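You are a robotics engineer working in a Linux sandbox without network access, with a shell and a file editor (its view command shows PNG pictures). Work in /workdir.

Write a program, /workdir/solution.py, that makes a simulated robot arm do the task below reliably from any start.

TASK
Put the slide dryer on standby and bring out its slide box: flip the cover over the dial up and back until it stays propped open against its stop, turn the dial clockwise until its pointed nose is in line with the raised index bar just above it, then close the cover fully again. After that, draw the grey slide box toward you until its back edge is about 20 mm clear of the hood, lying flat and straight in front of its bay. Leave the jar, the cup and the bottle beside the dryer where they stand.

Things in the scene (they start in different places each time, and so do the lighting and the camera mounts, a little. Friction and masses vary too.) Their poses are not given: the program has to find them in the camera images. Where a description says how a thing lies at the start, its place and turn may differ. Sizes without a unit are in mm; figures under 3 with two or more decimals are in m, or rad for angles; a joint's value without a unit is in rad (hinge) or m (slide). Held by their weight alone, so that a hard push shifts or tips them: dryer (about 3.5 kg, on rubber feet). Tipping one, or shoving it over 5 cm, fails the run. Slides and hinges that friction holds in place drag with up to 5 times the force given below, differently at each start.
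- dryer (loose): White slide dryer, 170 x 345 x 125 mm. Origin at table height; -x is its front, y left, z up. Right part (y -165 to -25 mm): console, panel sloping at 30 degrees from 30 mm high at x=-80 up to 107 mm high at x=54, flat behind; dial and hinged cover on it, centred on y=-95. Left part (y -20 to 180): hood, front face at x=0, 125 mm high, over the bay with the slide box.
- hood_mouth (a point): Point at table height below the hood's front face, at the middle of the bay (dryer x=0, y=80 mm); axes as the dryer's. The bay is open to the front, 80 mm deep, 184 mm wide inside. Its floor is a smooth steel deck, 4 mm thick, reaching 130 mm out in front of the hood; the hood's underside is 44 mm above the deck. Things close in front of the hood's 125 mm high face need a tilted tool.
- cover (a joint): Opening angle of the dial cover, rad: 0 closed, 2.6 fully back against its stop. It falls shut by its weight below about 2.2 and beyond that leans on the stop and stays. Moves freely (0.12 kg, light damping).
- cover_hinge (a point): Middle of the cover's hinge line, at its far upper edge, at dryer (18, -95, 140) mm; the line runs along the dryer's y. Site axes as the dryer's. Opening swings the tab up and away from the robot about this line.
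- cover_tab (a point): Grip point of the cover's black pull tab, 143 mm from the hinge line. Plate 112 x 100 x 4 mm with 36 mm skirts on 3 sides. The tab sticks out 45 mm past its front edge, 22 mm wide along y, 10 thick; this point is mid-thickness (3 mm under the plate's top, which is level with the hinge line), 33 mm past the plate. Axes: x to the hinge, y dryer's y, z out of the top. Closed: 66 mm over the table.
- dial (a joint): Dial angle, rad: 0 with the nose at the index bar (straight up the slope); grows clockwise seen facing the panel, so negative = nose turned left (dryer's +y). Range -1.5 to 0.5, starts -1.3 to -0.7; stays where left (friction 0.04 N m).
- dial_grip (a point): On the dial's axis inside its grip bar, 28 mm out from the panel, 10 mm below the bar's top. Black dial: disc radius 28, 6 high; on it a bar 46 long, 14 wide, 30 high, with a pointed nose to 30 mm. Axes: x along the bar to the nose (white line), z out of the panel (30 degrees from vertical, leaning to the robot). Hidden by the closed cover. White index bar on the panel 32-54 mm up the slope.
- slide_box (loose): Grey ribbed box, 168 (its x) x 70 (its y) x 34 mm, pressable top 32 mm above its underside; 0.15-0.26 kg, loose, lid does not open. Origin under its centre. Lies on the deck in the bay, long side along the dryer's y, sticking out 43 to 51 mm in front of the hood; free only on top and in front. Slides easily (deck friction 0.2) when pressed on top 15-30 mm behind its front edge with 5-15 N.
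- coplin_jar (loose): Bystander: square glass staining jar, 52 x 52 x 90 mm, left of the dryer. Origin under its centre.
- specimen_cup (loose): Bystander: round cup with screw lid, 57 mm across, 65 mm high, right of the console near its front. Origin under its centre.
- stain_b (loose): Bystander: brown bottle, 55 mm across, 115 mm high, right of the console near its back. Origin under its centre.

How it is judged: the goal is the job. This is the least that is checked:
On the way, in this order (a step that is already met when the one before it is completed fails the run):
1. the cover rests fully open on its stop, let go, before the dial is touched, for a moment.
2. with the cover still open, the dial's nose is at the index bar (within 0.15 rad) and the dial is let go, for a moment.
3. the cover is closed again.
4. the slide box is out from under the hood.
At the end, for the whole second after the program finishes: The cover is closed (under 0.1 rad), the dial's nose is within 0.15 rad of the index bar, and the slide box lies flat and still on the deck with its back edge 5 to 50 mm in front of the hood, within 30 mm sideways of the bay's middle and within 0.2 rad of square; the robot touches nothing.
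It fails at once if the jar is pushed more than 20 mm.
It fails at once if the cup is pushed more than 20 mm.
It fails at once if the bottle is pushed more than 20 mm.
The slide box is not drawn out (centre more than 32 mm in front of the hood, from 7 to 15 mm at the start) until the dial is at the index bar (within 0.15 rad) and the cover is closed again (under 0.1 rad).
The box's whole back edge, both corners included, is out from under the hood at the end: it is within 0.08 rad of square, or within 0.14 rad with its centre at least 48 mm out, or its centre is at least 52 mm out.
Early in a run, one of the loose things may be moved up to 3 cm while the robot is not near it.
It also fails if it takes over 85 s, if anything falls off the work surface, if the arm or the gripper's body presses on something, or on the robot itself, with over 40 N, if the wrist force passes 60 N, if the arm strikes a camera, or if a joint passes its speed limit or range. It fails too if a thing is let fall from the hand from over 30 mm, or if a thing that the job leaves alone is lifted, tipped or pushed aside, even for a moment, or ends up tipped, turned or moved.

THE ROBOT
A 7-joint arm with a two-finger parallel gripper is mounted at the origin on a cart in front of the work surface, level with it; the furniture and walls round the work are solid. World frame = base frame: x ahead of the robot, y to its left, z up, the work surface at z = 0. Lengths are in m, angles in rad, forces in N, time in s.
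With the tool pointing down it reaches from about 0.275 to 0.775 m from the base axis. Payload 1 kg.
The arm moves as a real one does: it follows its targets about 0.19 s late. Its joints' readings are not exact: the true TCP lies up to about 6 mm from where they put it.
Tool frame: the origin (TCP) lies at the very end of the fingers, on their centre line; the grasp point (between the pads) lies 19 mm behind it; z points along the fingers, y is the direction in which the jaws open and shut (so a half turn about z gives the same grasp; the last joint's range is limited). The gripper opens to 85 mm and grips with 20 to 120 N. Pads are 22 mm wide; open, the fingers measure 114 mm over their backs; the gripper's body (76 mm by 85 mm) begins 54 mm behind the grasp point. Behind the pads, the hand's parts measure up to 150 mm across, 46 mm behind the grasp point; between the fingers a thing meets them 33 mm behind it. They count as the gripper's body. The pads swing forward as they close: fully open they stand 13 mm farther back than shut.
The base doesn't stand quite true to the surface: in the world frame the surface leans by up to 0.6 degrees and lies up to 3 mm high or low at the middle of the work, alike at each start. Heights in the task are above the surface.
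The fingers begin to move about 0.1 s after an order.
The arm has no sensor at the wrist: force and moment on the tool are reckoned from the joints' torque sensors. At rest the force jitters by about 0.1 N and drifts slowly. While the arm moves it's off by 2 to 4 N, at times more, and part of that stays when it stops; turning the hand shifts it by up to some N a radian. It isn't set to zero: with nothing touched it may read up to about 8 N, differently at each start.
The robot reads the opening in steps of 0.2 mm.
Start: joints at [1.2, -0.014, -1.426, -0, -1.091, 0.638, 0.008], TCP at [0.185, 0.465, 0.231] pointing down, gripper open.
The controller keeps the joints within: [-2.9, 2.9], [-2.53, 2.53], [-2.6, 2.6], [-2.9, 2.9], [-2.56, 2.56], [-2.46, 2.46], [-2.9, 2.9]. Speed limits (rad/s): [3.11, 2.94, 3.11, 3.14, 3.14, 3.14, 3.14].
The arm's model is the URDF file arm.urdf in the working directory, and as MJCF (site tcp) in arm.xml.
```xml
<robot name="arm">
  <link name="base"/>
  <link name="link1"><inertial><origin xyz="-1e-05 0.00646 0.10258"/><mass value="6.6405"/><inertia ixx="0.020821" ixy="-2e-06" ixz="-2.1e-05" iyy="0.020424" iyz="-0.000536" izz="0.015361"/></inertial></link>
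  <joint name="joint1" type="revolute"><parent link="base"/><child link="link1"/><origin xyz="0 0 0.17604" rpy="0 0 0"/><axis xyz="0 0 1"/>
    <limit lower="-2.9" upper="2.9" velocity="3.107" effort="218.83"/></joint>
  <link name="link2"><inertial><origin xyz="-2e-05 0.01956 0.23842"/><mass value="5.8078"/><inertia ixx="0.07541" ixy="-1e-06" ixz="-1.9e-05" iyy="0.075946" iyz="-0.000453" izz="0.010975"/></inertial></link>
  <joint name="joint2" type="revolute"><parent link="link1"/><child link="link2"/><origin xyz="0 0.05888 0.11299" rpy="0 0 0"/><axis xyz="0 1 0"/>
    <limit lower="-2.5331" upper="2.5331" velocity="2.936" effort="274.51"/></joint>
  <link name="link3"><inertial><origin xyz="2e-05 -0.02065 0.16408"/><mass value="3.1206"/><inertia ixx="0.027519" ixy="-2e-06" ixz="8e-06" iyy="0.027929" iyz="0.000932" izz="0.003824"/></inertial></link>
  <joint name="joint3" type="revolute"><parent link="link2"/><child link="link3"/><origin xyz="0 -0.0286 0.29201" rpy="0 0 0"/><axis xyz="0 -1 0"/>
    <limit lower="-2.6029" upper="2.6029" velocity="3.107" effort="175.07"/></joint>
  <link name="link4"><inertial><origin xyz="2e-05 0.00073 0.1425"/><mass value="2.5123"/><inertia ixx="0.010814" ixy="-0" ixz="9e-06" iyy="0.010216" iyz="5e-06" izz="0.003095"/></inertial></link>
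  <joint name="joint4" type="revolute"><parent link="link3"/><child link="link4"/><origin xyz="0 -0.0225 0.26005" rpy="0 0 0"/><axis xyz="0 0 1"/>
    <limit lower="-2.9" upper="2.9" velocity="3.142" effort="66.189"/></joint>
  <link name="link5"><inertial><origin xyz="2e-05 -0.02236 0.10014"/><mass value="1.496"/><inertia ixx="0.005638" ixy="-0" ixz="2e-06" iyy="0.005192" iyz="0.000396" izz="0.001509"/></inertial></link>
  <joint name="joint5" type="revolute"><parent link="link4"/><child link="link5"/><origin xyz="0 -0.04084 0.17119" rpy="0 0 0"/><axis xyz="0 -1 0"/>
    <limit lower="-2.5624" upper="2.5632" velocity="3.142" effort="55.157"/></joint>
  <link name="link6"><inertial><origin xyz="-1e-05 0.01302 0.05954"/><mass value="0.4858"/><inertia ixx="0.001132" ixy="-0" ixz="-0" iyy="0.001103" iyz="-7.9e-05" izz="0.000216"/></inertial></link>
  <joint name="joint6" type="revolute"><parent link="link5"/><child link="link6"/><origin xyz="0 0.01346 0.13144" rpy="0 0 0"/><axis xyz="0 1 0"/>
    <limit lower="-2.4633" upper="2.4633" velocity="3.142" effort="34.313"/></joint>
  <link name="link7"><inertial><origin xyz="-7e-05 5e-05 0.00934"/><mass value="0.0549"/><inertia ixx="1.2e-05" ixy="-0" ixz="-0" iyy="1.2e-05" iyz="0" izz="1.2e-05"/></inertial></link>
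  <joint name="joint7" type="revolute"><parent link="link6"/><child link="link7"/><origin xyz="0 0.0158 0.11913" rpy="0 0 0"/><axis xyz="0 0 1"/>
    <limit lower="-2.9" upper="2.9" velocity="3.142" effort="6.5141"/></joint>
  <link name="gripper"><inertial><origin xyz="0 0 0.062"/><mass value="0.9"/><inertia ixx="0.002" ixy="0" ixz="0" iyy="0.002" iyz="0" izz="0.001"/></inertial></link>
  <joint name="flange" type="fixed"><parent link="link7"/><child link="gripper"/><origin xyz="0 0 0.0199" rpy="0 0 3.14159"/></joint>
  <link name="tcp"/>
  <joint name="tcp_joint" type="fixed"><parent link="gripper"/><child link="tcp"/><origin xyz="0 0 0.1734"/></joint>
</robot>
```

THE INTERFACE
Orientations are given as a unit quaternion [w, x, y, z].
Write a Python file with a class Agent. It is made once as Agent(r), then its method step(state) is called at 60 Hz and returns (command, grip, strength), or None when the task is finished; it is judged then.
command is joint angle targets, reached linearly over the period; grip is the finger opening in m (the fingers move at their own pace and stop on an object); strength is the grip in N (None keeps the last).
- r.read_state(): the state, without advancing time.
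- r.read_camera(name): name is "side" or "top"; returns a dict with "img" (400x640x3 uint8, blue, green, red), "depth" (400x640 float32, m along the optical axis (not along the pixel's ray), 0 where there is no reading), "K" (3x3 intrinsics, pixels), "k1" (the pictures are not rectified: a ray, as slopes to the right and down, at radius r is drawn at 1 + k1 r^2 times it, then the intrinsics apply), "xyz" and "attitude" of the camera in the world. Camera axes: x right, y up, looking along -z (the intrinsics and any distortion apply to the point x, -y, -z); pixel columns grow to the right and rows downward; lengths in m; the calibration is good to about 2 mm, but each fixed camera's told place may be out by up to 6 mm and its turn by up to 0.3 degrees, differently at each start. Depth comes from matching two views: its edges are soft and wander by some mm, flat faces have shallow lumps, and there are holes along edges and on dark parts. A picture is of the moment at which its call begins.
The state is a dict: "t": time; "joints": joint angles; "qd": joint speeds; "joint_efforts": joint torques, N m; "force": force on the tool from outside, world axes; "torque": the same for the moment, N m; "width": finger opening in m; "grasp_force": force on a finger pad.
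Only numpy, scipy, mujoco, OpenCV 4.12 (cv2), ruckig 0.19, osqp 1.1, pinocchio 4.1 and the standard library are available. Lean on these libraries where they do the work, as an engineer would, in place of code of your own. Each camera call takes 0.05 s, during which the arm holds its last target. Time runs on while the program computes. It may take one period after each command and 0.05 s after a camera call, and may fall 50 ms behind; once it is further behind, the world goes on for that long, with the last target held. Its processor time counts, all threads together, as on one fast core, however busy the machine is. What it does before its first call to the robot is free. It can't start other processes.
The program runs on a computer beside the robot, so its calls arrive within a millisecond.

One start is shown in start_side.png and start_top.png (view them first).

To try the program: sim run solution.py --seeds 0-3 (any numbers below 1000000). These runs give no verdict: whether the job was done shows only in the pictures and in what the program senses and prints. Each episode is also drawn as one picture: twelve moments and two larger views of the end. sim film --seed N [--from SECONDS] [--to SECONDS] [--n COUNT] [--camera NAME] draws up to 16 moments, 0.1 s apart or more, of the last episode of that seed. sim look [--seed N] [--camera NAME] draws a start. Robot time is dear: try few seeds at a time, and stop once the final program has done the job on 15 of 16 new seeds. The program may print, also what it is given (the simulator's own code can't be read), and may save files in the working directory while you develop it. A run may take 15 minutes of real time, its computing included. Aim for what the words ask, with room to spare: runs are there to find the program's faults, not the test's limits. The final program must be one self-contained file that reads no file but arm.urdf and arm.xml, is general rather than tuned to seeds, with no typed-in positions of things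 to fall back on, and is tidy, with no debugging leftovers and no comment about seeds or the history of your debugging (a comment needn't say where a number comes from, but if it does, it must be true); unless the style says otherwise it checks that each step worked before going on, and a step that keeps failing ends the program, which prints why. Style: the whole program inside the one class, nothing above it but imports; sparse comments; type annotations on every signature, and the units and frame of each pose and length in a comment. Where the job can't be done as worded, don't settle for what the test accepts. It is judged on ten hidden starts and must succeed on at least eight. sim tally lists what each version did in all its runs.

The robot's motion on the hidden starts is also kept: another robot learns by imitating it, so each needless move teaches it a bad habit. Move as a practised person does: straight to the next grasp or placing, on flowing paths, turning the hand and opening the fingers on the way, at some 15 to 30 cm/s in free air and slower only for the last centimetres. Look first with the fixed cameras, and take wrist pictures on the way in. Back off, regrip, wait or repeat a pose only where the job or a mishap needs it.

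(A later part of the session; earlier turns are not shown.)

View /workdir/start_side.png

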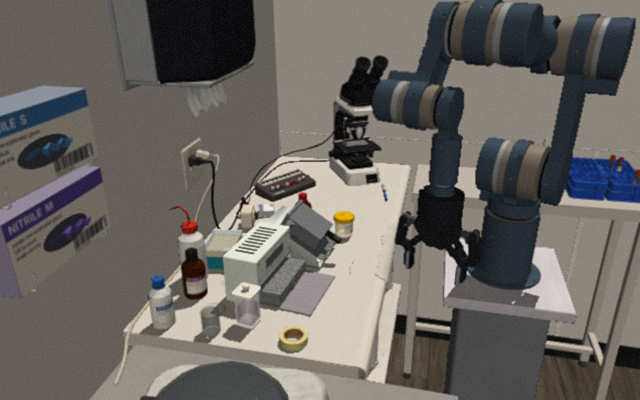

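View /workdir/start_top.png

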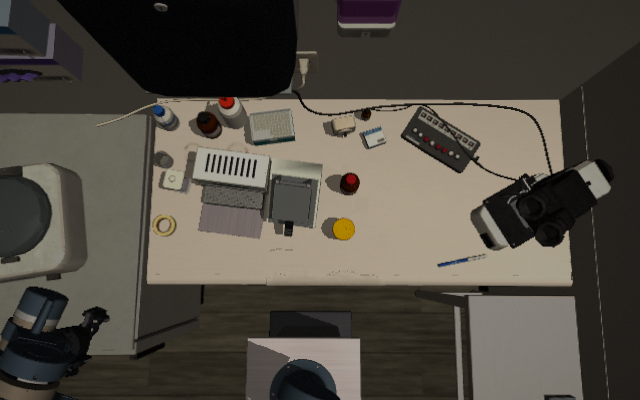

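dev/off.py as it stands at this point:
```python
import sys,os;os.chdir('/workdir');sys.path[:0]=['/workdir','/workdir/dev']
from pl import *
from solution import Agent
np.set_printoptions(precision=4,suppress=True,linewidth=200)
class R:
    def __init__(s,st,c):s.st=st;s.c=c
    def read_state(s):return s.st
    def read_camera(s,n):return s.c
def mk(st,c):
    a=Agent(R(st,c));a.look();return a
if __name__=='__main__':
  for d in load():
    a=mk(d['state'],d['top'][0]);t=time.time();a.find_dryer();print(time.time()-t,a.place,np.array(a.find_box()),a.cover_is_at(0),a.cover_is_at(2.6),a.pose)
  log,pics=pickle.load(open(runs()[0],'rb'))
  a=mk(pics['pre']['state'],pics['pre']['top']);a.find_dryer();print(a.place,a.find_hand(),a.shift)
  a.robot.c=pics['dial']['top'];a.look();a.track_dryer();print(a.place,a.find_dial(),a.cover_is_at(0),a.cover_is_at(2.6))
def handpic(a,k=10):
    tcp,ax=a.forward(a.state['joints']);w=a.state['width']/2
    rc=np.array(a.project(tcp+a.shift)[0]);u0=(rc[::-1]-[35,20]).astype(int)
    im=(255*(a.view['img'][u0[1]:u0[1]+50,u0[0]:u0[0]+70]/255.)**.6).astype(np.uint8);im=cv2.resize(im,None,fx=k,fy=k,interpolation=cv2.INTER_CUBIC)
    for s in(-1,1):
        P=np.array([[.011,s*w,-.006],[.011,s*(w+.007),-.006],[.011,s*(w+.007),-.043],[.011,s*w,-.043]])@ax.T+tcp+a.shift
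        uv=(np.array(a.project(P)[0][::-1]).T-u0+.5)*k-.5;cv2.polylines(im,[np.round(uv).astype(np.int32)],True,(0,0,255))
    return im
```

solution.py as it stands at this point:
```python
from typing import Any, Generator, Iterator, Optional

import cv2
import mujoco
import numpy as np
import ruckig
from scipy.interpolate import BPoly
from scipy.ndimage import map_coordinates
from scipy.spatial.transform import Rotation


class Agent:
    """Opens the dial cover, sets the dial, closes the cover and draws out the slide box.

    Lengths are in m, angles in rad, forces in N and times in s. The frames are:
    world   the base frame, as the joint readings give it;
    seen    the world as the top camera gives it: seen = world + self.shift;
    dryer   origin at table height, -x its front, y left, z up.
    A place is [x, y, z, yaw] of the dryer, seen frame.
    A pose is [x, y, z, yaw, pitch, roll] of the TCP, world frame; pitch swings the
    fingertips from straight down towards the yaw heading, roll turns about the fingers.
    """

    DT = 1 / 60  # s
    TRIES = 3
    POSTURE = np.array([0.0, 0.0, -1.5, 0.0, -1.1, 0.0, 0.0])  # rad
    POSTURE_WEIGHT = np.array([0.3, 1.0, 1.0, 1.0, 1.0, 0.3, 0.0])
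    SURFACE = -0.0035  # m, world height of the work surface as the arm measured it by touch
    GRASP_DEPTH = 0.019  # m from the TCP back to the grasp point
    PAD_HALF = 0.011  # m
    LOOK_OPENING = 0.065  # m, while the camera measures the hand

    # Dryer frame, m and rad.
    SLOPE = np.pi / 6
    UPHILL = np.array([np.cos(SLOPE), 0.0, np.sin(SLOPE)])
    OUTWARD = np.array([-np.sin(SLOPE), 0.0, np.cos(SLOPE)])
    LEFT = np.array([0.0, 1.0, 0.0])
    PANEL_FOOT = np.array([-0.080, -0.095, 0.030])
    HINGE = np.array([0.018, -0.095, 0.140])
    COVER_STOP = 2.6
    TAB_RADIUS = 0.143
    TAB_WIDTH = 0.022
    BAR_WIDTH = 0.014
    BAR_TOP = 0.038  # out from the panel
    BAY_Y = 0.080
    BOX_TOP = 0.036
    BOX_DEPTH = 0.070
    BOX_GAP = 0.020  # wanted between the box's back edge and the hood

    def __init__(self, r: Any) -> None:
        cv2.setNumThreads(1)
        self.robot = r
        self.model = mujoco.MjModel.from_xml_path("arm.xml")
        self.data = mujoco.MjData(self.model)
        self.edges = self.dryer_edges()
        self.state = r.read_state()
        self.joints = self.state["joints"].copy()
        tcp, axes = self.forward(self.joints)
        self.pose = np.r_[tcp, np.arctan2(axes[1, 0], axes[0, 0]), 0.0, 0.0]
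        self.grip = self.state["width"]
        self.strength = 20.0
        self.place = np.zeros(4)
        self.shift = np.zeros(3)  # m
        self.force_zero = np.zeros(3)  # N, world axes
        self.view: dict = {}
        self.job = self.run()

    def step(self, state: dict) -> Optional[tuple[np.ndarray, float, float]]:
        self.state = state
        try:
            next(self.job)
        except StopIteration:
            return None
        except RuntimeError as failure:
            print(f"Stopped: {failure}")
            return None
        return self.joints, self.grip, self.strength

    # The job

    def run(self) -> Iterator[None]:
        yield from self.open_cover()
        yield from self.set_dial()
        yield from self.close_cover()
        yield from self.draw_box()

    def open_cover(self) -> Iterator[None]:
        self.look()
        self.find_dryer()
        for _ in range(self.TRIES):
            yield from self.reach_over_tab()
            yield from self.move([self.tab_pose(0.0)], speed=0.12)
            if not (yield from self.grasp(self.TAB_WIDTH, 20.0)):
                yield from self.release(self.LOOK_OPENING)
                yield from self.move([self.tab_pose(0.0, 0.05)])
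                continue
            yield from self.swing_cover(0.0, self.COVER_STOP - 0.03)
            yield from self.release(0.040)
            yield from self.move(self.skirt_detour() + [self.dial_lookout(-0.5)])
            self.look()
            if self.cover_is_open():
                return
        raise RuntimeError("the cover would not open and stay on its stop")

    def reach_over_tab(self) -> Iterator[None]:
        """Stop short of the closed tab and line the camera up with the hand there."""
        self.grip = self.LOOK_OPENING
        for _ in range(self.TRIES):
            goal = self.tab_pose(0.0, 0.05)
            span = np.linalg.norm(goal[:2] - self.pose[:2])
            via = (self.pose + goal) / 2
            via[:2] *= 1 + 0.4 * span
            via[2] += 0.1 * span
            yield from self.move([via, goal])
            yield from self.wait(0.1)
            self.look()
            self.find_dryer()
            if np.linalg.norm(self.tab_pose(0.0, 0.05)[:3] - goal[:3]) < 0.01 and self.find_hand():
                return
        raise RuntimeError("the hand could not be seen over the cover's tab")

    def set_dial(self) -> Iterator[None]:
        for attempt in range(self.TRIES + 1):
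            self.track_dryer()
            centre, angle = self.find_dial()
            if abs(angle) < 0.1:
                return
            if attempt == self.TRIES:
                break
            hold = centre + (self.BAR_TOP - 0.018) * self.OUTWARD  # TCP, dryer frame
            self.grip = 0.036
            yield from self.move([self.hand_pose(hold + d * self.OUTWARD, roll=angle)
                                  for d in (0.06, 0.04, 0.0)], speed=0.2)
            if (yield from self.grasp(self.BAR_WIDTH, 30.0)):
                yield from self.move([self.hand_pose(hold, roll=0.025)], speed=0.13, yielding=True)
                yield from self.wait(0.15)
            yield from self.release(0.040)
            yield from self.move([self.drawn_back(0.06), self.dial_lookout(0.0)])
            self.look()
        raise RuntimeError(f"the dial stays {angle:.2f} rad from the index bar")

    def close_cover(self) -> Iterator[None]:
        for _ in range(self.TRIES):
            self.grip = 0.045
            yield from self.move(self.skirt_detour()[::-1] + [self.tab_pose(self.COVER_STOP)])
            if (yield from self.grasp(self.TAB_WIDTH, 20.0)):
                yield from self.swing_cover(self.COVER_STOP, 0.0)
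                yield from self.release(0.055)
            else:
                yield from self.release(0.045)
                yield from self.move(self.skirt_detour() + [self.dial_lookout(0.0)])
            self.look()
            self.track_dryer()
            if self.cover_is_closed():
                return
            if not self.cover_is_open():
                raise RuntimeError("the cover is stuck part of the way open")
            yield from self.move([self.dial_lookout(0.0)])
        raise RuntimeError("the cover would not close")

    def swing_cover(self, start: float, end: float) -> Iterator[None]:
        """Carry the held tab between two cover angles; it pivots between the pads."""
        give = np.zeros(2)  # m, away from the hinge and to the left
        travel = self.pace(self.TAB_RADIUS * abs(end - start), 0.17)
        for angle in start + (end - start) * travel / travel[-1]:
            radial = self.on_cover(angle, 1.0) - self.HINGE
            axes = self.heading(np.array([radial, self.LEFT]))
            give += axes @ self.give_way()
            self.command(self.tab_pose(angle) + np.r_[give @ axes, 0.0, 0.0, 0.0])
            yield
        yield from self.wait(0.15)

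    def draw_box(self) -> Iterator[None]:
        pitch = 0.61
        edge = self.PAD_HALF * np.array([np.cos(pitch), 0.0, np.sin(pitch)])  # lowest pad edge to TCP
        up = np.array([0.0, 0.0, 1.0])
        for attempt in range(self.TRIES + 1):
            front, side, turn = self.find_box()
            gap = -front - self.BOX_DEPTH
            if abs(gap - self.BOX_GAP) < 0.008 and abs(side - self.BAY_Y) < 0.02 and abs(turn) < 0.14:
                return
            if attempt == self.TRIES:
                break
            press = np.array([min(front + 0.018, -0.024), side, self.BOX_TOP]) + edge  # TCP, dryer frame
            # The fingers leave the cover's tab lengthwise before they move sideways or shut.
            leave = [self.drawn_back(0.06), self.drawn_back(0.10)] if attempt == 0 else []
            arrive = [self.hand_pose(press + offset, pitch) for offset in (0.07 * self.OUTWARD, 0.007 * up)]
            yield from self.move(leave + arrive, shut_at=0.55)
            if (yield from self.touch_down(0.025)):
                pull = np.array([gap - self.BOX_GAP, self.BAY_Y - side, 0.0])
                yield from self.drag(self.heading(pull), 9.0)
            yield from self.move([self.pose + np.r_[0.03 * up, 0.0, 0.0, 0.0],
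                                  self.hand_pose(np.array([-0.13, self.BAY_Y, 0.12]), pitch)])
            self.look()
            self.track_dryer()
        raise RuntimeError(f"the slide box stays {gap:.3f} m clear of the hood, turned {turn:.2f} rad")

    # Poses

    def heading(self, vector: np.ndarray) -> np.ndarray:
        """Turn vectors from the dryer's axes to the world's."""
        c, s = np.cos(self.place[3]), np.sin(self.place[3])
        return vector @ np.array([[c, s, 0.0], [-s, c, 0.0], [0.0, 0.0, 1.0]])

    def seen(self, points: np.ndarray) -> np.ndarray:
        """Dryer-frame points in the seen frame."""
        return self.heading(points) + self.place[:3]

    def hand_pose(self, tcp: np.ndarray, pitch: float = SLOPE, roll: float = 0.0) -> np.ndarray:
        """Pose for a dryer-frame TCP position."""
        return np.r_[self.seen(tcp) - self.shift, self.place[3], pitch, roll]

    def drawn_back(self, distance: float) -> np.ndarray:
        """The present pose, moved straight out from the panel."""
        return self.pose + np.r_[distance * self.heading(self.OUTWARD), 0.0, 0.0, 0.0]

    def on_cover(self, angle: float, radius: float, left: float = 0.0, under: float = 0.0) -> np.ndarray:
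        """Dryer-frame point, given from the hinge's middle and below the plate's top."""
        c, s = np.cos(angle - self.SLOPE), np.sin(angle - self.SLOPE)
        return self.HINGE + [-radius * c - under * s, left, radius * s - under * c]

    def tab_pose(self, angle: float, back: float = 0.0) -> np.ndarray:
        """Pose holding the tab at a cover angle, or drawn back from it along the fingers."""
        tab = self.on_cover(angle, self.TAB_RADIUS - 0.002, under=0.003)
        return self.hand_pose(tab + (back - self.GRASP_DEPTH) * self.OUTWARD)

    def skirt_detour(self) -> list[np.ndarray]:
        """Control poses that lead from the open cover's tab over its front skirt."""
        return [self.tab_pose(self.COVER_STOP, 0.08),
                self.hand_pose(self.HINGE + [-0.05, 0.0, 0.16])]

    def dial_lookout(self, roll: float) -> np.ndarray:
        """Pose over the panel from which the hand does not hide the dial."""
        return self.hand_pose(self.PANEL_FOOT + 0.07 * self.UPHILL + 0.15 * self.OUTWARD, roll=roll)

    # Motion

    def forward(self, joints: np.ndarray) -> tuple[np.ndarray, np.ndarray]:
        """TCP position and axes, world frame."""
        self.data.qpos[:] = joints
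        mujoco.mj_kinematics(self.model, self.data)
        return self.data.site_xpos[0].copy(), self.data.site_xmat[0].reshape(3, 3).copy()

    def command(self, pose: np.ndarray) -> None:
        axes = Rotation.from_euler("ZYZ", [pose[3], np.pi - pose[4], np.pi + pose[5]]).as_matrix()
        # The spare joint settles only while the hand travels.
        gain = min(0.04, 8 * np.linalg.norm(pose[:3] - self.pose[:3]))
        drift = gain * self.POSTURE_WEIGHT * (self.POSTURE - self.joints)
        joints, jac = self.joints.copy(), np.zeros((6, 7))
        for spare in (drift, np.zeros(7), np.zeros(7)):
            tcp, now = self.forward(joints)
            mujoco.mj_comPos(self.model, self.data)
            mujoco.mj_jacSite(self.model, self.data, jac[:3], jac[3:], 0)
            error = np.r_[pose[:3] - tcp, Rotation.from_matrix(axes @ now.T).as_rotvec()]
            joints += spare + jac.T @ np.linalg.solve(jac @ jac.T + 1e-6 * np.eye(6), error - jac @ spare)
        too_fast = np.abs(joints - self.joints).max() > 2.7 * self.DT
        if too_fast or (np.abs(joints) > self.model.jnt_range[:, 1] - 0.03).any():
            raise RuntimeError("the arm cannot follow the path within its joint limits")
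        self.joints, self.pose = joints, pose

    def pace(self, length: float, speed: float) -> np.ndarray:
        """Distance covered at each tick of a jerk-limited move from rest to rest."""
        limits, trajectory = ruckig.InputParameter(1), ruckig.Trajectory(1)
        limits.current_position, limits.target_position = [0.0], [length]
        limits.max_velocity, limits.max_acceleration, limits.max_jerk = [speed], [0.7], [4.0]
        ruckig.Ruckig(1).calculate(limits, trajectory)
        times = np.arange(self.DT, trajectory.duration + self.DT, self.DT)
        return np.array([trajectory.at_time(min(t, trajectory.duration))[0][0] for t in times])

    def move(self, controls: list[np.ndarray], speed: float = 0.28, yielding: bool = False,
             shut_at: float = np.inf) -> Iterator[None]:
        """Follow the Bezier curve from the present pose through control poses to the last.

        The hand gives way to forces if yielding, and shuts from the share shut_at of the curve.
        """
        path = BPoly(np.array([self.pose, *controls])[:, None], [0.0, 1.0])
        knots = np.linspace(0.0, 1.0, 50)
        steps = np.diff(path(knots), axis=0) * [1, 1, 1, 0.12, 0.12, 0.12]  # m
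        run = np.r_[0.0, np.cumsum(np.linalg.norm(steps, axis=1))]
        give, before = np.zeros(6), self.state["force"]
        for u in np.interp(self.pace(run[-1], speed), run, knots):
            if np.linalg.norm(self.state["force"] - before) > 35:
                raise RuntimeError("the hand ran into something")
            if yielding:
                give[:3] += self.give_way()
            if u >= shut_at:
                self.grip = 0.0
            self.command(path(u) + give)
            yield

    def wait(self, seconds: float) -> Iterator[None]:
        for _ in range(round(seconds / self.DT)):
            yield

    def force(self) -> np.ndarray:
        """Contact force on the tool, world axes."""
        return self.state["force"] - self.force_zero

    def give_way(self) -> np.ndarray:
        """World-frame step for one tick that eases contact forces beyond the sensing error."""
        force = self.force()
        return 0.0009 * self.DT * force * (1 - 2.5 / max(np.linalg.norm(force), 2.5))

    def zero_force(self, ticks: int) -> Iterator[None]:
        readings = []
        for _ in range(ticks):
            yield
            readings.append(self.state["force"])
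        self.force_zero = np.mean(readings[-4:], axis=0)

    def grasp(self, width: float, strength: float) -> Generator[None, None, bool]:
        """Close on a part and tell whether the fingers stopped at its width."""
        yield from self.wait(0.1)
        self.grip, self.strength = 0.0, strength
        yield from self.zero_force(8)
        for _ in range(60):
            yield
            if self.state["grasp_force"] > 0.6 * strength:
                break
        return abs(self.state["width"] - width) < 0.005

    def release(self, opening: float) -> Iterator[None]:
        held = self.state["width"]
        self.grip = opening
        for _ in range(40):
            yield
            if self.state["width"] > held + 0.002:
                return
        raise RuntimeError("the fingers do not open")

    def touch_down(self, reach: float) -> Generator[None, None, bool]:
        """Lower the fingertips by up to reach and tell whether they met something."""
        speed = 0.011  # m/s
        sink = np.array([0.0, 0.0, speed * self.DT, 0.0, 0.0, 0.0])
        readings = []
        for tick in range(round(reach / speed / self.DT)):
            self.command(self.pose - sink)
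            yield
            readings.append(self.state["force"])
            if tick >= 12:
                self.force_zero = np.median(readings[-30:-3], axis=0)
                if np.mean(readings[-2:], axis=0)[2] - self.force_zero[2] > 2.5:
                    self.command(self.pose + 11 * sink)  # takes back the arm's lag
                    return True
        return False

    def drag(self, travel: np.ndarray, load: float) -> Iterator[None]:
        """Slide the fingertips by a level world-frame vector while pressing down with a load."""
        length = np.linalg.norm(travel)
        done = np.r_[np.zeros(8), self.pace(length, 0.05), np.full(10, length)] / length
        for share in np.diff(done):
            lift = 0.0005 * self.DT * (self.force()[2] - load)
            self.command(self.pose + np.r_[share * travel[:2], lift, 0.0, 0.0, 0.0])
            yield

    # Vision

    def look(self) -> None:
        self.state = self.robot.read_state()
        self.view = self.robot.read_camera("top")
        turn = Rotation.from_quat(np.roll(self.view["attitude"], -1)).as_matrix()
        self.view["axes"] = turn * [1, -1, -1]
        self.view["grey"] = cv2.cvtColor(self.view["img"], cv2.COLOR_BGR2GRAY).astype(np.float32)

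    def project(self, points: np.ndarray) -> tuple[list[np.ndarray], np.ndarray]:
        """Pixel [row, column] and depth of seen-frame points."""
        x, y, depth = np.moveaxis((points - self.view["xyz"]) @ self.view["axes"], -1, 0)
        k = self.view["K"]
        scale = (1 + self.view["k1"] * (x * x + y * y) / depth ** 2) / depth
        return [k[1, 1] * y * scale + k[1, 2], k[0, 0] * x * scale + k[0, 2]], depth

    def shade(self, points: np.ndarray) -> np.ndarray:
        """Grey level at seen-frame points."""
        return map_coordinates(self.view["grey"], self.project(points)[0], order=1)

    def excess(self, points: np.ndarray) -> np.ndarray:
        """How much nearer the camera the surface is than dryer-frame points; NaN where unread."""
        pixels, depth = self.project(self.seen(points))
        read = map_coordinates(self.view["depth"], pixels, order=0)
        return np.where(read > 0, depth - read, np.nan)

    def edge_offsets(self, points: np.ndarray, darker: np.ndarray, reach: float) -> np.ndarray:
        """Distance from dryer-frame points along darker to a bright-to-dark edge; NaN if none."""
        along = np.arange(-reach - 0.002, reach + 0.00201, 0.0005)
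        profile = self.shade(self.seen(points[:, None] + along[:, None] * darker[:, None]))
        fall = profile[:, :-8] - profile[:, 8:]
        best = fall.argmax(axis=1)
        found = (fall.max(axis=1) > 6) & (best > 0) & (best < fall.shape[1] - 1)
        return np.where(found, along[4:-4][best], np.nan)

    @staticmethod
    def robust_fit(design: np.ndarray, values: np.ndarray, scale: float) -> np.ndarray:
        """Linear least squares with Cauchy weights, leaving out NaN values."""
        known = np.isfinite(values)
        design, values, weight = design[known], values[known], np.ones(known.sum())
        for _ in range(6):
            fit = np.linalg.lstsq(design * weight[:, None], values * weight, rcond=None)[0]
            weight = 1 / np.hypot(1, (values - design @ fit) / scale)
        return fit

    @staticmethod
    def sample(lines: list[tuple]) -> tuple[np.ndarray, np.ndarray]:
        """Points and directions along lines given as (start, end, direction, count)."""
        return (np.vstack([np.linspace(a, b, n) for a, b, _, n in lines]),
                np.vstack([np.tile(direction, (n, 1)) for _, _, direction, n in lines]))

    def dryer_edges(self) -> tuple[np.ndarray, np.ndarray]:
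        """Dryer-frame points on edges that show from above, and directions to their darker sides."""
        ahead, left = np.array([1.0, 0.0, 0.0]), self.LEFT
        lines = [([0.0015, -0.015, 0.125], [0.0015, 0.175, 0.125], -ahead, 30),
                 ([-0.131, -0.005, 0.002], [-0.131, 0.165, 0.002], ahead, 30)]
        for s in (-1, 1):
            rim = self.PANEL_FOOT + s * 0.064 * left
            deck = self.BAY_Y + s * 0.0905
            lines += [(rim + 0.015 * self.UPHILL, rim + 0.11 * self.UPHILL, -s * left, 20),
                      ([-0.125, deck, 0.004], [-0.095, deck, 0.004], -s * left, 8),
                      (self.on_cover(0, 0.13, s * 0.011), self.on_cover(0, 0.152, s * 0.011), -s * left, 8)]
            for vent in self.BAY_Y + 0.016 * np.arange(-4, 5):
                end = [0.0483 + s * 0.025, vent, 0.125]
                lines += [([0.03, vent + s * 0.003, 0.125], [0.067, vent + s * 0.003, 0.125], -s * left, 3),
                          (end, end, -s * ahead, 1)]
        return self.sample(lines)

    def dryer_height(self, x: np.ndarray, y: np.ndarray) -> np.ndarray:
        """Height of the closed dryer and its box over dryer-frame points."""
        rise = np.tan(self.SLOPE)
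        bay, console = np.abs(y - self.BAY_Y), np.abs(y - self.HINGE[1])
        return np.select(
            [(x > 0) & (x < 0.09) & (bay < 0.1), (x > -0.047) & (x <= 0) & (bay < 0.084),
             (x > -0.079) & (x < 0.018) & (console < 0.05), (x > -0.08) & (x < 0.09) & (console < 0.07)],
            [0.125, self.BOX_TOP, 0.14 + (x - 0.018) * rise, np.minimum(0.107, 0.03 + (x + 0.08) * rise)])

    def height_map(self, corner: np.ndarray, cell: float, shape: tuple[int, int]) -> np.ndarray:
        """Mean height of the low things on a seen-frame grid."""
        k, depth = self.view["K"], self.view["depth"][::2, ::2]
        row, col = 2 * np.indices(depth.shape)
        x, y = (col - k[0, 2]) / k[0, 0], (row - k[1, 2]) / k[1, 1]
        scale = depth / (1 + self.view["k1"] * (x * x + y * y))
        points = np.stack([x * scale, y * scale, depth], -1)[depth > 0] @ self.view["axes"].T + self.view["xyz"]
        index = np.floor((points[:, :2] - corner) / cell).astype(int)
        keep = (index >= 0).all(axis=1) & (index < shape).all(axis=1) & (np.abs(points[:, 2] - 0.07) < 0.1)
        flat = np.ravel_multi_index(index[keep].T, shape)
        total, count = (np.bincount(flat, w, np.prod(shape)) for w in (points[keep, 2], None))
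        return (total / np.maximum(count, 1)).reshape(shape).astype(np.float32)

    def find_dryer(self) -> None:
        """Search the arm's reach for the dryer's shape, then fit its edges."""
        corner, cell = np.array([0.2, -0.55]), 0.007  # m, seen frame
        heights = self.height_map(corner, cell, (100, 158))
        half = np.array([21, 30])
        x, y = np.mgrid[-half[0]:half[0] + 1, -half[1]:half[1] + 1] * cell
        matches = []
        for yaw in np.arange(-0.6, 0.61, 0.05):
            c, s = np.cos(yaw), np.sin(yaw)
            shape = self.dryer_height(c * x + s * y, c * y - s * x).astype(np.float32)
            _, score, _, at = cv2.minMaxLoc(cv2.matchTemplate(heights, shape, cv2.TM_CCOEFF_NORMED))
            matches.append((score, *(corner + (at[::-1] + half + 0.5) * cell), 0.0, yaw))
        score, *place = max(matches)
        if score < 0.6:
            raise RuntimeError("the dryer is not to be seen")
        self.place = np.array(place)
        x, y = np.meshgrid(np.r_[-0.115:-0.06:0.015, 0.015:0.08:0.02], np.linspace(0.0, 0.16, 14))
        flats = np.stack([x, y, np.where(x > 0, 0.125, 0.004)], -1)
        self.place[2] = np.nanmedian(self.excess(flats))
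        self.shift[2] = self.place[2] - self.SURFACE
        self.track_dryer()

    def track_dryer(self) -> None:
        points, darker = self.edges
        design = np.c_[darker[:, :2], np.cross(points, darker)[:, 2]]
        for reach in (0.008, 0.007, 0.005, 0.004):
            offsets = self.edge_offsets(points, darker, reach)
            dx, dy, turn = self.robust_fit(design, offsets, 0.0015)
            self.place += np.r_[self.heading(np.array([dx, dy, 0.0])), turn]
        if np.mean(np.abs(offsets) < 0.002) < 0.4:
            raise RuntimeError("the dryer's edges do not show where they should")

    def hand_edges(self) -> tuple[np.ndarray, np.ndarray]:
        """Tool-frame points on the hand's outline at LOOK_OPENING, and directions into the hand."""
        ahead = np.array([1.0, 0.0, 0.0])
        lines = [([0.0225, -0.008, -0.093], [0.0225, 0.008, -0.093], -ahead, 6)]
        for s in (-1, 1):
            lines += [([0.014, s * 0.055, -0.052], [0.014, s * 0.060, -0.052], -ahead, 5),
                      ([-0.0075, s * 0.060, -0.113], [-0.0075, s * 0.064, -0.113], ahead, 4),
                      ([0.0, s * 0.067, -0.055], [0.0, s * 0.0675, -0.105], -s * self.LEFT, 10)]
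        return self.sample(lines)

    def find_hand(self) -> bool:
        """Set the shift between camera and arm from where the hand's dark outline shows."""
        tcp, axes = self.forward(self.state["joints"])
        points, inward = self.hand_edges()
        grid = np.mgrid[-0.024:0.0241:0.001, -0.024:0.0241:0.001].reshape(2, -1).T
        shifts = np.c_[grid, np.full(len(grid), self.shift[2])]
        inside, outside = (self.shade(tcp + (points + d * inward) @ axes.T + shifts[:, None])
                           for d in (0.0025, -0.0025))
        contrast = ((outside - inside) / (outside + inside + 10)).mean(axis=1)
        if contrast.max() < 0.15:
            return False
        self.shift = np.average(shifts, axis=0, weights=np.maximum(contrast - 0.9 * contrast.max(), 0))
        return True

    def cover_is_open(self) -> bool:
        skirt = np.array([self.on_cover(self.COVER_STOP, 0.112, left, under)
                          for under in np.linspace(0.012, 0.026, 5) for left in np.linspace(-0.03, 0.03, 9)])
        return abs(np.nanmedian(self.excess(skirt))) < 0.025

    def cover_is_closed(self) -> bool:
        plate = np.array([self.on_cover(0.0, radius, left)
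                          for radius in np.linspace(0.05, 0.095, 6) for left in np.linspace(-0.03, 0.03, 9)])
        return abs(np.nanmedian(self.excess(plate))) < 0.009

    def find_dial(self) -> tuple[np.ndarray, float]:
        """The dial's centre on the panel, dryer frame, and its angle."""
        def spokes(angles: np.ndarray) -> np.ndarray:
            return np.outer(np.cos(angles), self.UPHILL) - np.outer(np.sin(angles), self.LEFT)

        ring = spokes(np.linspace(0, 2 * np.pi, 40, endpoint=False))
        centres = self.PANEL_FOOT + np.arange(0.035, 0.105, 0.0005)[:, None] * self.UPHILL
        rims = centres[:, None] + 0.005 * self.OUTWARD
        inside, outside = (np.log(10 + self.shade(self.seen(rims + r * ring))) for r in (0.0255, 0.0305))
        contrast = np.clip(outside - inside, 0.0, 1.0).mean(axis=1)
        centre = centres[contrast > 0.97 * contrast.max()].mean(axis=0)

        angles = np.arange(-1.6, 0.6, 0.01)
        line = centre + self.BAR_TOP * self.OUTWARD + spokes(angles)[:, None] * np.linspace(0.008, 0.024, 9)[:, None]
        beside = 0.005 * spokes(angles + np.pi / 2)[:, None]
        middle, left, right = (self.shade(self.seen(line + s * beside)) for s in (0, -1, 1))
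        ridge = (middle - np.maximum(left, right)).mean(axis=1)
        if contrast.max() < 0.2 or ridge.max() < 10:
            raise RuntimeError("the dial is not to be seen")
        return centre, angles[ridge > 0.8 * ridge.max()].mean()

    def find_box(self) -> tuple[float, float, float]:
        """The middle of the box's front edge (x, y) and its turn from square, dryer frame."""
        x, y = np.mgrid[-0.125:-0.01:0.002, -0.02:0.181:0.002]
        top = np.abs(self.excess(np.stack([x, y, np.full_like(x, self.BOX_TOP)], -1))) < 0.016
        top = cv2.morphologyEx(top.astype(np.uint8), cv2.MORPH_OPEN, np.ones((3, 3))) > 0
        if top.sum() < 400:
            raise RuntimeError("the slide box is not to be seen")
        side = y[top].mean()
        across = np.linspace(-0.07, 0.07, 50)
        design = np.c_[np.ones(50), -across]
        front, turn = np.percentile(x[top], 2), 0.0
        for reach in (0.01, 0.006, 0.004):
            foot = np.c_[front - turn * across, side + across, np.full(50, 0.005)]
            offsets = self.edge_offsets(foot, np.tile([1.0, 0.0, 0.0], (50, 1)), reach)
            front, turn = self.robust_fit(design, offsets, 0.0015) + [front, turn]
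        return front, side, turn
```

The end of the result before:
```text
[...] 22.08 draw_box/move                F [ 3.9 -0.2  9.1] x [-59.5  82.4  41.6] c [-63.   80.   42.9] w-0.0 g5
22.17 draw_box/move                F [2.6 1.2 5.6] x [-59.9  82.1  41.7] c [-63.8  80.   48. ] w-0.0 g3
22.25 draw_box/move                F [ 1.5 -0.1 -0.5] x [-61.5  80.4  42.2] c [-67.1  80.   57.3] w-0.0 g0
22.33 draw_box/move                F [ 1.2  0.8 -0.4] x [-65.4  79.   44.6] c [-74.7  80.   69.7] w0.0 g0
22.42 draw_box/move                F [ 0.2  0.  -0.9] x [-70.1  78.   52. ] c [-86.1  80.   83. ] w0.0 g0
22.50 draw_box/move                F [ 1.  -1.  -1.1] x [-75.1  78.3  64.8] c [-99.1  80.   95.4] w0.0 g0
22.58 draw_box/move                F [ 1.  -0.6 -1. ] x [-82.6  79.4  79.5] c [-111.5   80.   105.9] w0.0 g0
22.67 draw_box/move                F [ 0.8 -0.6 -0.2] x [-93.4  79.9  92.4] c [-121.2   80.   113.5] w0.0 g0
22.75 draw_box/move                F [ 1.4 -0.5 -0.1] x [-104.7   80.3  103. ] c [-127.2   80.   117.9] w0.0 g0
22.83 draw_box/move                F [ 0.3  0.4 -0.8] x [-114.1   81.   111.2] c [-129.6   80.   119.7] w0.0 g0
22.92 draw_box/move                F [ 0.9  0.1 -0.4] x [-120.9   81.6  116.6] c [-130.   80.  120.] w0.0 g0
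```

```bash
cd /workdir; python - <<'E'
s=open('solution.py').read()
def R(a,b):
    global s
    assert a in s,a
    s=s.replace(a,b)
R("self.release(0.055)","self.release(0.065)")
R('''            if not self.cover_is_open():
                raise RuntimeError("the cover is stuck part of the way open")
            yield from self.move([self.dial_lookout(0.0)])
''','''            yield from self.move([self.drawn_back(0.06), self.dial_lookout(0.0)])
            self.look()
            if self.cover_is_closed():
                return
            if not self.cover_is_open():
                raise RuntimeError("the cover is stuck part of the way open")
''')
R('''                yield from self.move(self.skirt_detour() + [self.dial_lookout(0.0)])
            self.look()
            self.track_dryer()
            if self.cover_is_closed():
                return
            yield from self.move([self.drawn_back(0.06), self.dial_lookout(0.0)])
            self.look()
''','''                yield from self.move(self.skirt_detour() + [self.dial_lookout(0.0)])
            self.look()
            self.track_dryer()
''')
R('''                yield from self.release(0.065)
''','''                yield from self.release(0.065)
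                self.look()
                self.track_dryer()
                if self.cover_is_closed():
                    return
                yield from self.move([self.drawn_back(0.06), self.dial_lookout(0.0)])
''')
open('solution.py','w').write(s)
E
sed -n 66,175p solution.py
cd dev; python - <<'E'
from off import *
import itertools
d=load()[0]
class K(Agent):
    def look(s):pass
    def find_dryer(s):s.place=s.true.copy()
    def track_dryer(s):pass
    def find_hand(s):return True
    def cover_is_open(s):return True
    def cover_is_closed(s):return True
    def find_dial(s):s.n=getattr(s,'n',0)+1;return np.array([-.02,-.095,.065]),-1.3*(s.n==1)
    def find_box(s):s.k=getattr(s,'k',0)+1;return (-.047 if s.k==1 else -.09),.08,0
    def grasp(s,w,f):yield;return True
    def release(s,w):yield
    def touch_down(s,w):yield;return True
    def force(s):return np.zeros(3)
for x,y,yaw in itertools.product((.47,.62),(-.08,.13),(-.3,.3)):
    a=K(R(d['state'],None));a.true=np.array([x,y,0,yaw]);Q=[];X=[]
    while (o:=a.step(d['state'])) is not None:
        Q.append(o[0]);a.forward(o[0]);X.append(a.data.xpos[[5,6]].copy())
    Q=np.array(Q);X=np.array(X);hi=X[:,1][X[:,1,2]>.45]
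    print(x,y,yaw,len(Q),abs(Q).max(0).round(2),'v',(abs(np.diff(Q,axis=0)).max()*60).round(2),'j6x',hi[:,0].max().round(3),'j5x',X[:,0,0].max().round(3),'minr',np.hypot(X[:,1,0],X[:,1,1]).min().round(3))
E
```

```text
        self.job = self.run()

    def step(self, state: dict) -> Optional[tuple[np.ndarray, float, float]]:
        self.state = state
        try:
            next(self.job)
        except StopIteration:
            return None
        except RuntimeError as failure:
            print(f"Stopped: {failure}")
            return None
        return self.joints, self.grip, self.strength

    # The job

    def run(self) -> Iterator[None]:
        yield from self.open_cover()
        yield from self.set_dial()
        yield from self.close_cover()
        yield from self.draw_box()

    def open_cover(self) -> Iterator[None]:
        self.look()
        self.find_dryer()
        for _ in range(self.TRIES):
            yield from self.reach_over_tab()
            yield from self.move([self.tab_pose(0.0)], speed=0.12)
            if not (yield from self.grasp(self.TAB_WIDTH, 20.0)):
                yield from self.release(self.LOOK_OPENING)
                yield from self.move([self.tab_pose(0.0, 0.05)])
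                continue
            yield from self.swing_cover(0.0, self.COVER_STOP - 0.03)
            yield from self.release(0.040)
            yield from self.move(self.skirt_detour() + [self.dial_lookout(-0.5)])
            self.look()
            if self.cover_is_open():
                return
        raise RuntimeError("the cover would not open and stay on its stop")

    def reach_over_tab(self) -> Iterator[None]:
        """Stop short of the closed tab and line the camera up with the hand there."""
        self.grip = self.LOOK_OPENING
        for _ in range(self.TRIES):
            goal = self.tab_pose(0.0, 0.05)
            span = np.linalg.norm(goal[:2] - self.pose[:2])
            via = (self.pose + goal) / 2
            via[:2] *= 1 + 0.4 * span
            via[2] += 0.1 * span
            yield from self.move([via, goal])
            yield from self.wait(0.1)
            self.look()
            self.find_dryer()
            if np.linalg.norm(self.tab_pose(0.0, 0.05)[:3] - goal[:3]) < 0.01 and self.find_hand():
                return
        raise RuntimeError("the hand could not be seen over the cover's tab")

    def set_dial(self) -> Iterator[None]:
        for attempt in range(self.TRIES + 1):
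            self.track_dryer()
            centre, angle = self.find_dial()
            if abs(angle) < 0.1:
                return
            if attempt == self.TRIES:
                break
            hold = centre + (self.BAR_TOP - 0.018) * self.OUTWARD  # TCP, dryer frame
            self.grip = 0.036
            yield from self.move([self.hand_pose(hold + d * self.OUTWARD, roll=angle)
                                  for d in (0.06, 0.04, 0.0)], speed=0.2)
            if (yield from self.grasp(self.BAR_WIDTH, 30.0)):
                yield from self.move([self.hand_pose(hold, roll=0.025)], speed=0.13, yielding=True)
                yield from self.wait(0.15)
            yield from self.release(0.040)
            yield from self.move([self.drawn_back(0.06), self.dial_lookout(0.0)])
            self.look()
        raise RuntimeError(f"the dial stays {angle:.2f} rad from the index bar")

    def close_cover(self) -> Iterator[None]:
        for _ in range(self.TRIES):
            self.grip = 0.045
            yield from self.move(self.skirt_detour()[::-1] + [self.tab_pose(self.COVER_STOP)])
            if (yield from self.grasp(self.TAB_WIDTH, 20.0)):
                yield from self.swing_cover(self.COVER_STOP, 0.0)
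                yield from self.release(0.065)
                self.look()
                self.track_dryer()
                if self.cover_is_closed():
                    return
                yield from self.move([self.drawn_back(0.06), self.dial_lookout(0.0)])
            else:
                yield from self.release(0.045)
                yield from self.move(self.skirt_detour() + [self.dial_lookout(0.0)])
            self.look()
            self.track_dryer()
            if self.cover_is_closed():
                return
            if not self.cover_is_open():
                raise RuntimeError("the cover is stuck part of the way open")
        raise RuntimeError("the cover would not close")

    def swing_cover(self, start: float, end: float) -> Iterator[None]:
        """Carry the held tab between two cover angles; it pivots between the pads."""
        give = np.zeros(2)  # m, away from the hinge and to the left
        travel = self.pace(self.TAB_RADIUS * abs(end - start), 0.17)
        for angle in start + (end - start) * travel / travel[-1]:
            radial = self.on_cover(angle, 1.0) - self.HINGE
            axes = self.heading(np.array([radial, self.LEFT]))
            give += axes @ self.give_way()
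            self.command(self.tab_pose(angle) + np.r_[give @ axes, 0.0, 0.0, 0.0])
            yield
        yield from self.wait(0.15)
0.47 -0.08 -0.3 1224 [1.2  0.94 2.4  0.59 1.81 0.69 1.47] v 2.43 j6x 0.376 j5x 0.322 minr 0.192
0.47 -0.08 0.3 1238 [1.2  0.86 2.46 0.59 1.93 0.64 2.54] v 1.42 j6x 0.431 j5x 0.35 minr 0.174
0.47 0.13 -0.3 1185 [1.2  0.81 2.44 0.68 1.8  0.64 1.65] v 1.37 j6x 0.385 j5x 0.335 minr 0.221
0.47 0.13 0.3 1197 [1.2  0.85 2.4  0.39 1.81 0.7  1.86] v 2.0 j6x 0.438 j5x 0.383 minr 0.194
0.62 -0.08 -0.3 1236 [1.2  0.51 2.08 0.53 1.4  0.64 1.24] v 1.3 j6x 0.527 j5x 0.449 minr 0.321
0.62 -0.08 0.3 1251 [1.2  0.43 2.13 0.53 1.41 0.64 2.32] v 1.31 j6x 0.583 j5x 0.483 minr 0.312
0.62 0.13 -0.3 1199 [1.2  0.38 2.09 0.66 1.39 0.64 1.38] v 1.3 j6x 0.534 j5x 0.459 minr 0.354
0.62 0.13 0.3 1214 [1.2  0.41 2.1  0.31 1.38 0.64 1.81] v 1.3 j6x 0.588 j5x 0.504 minr 0.324
```

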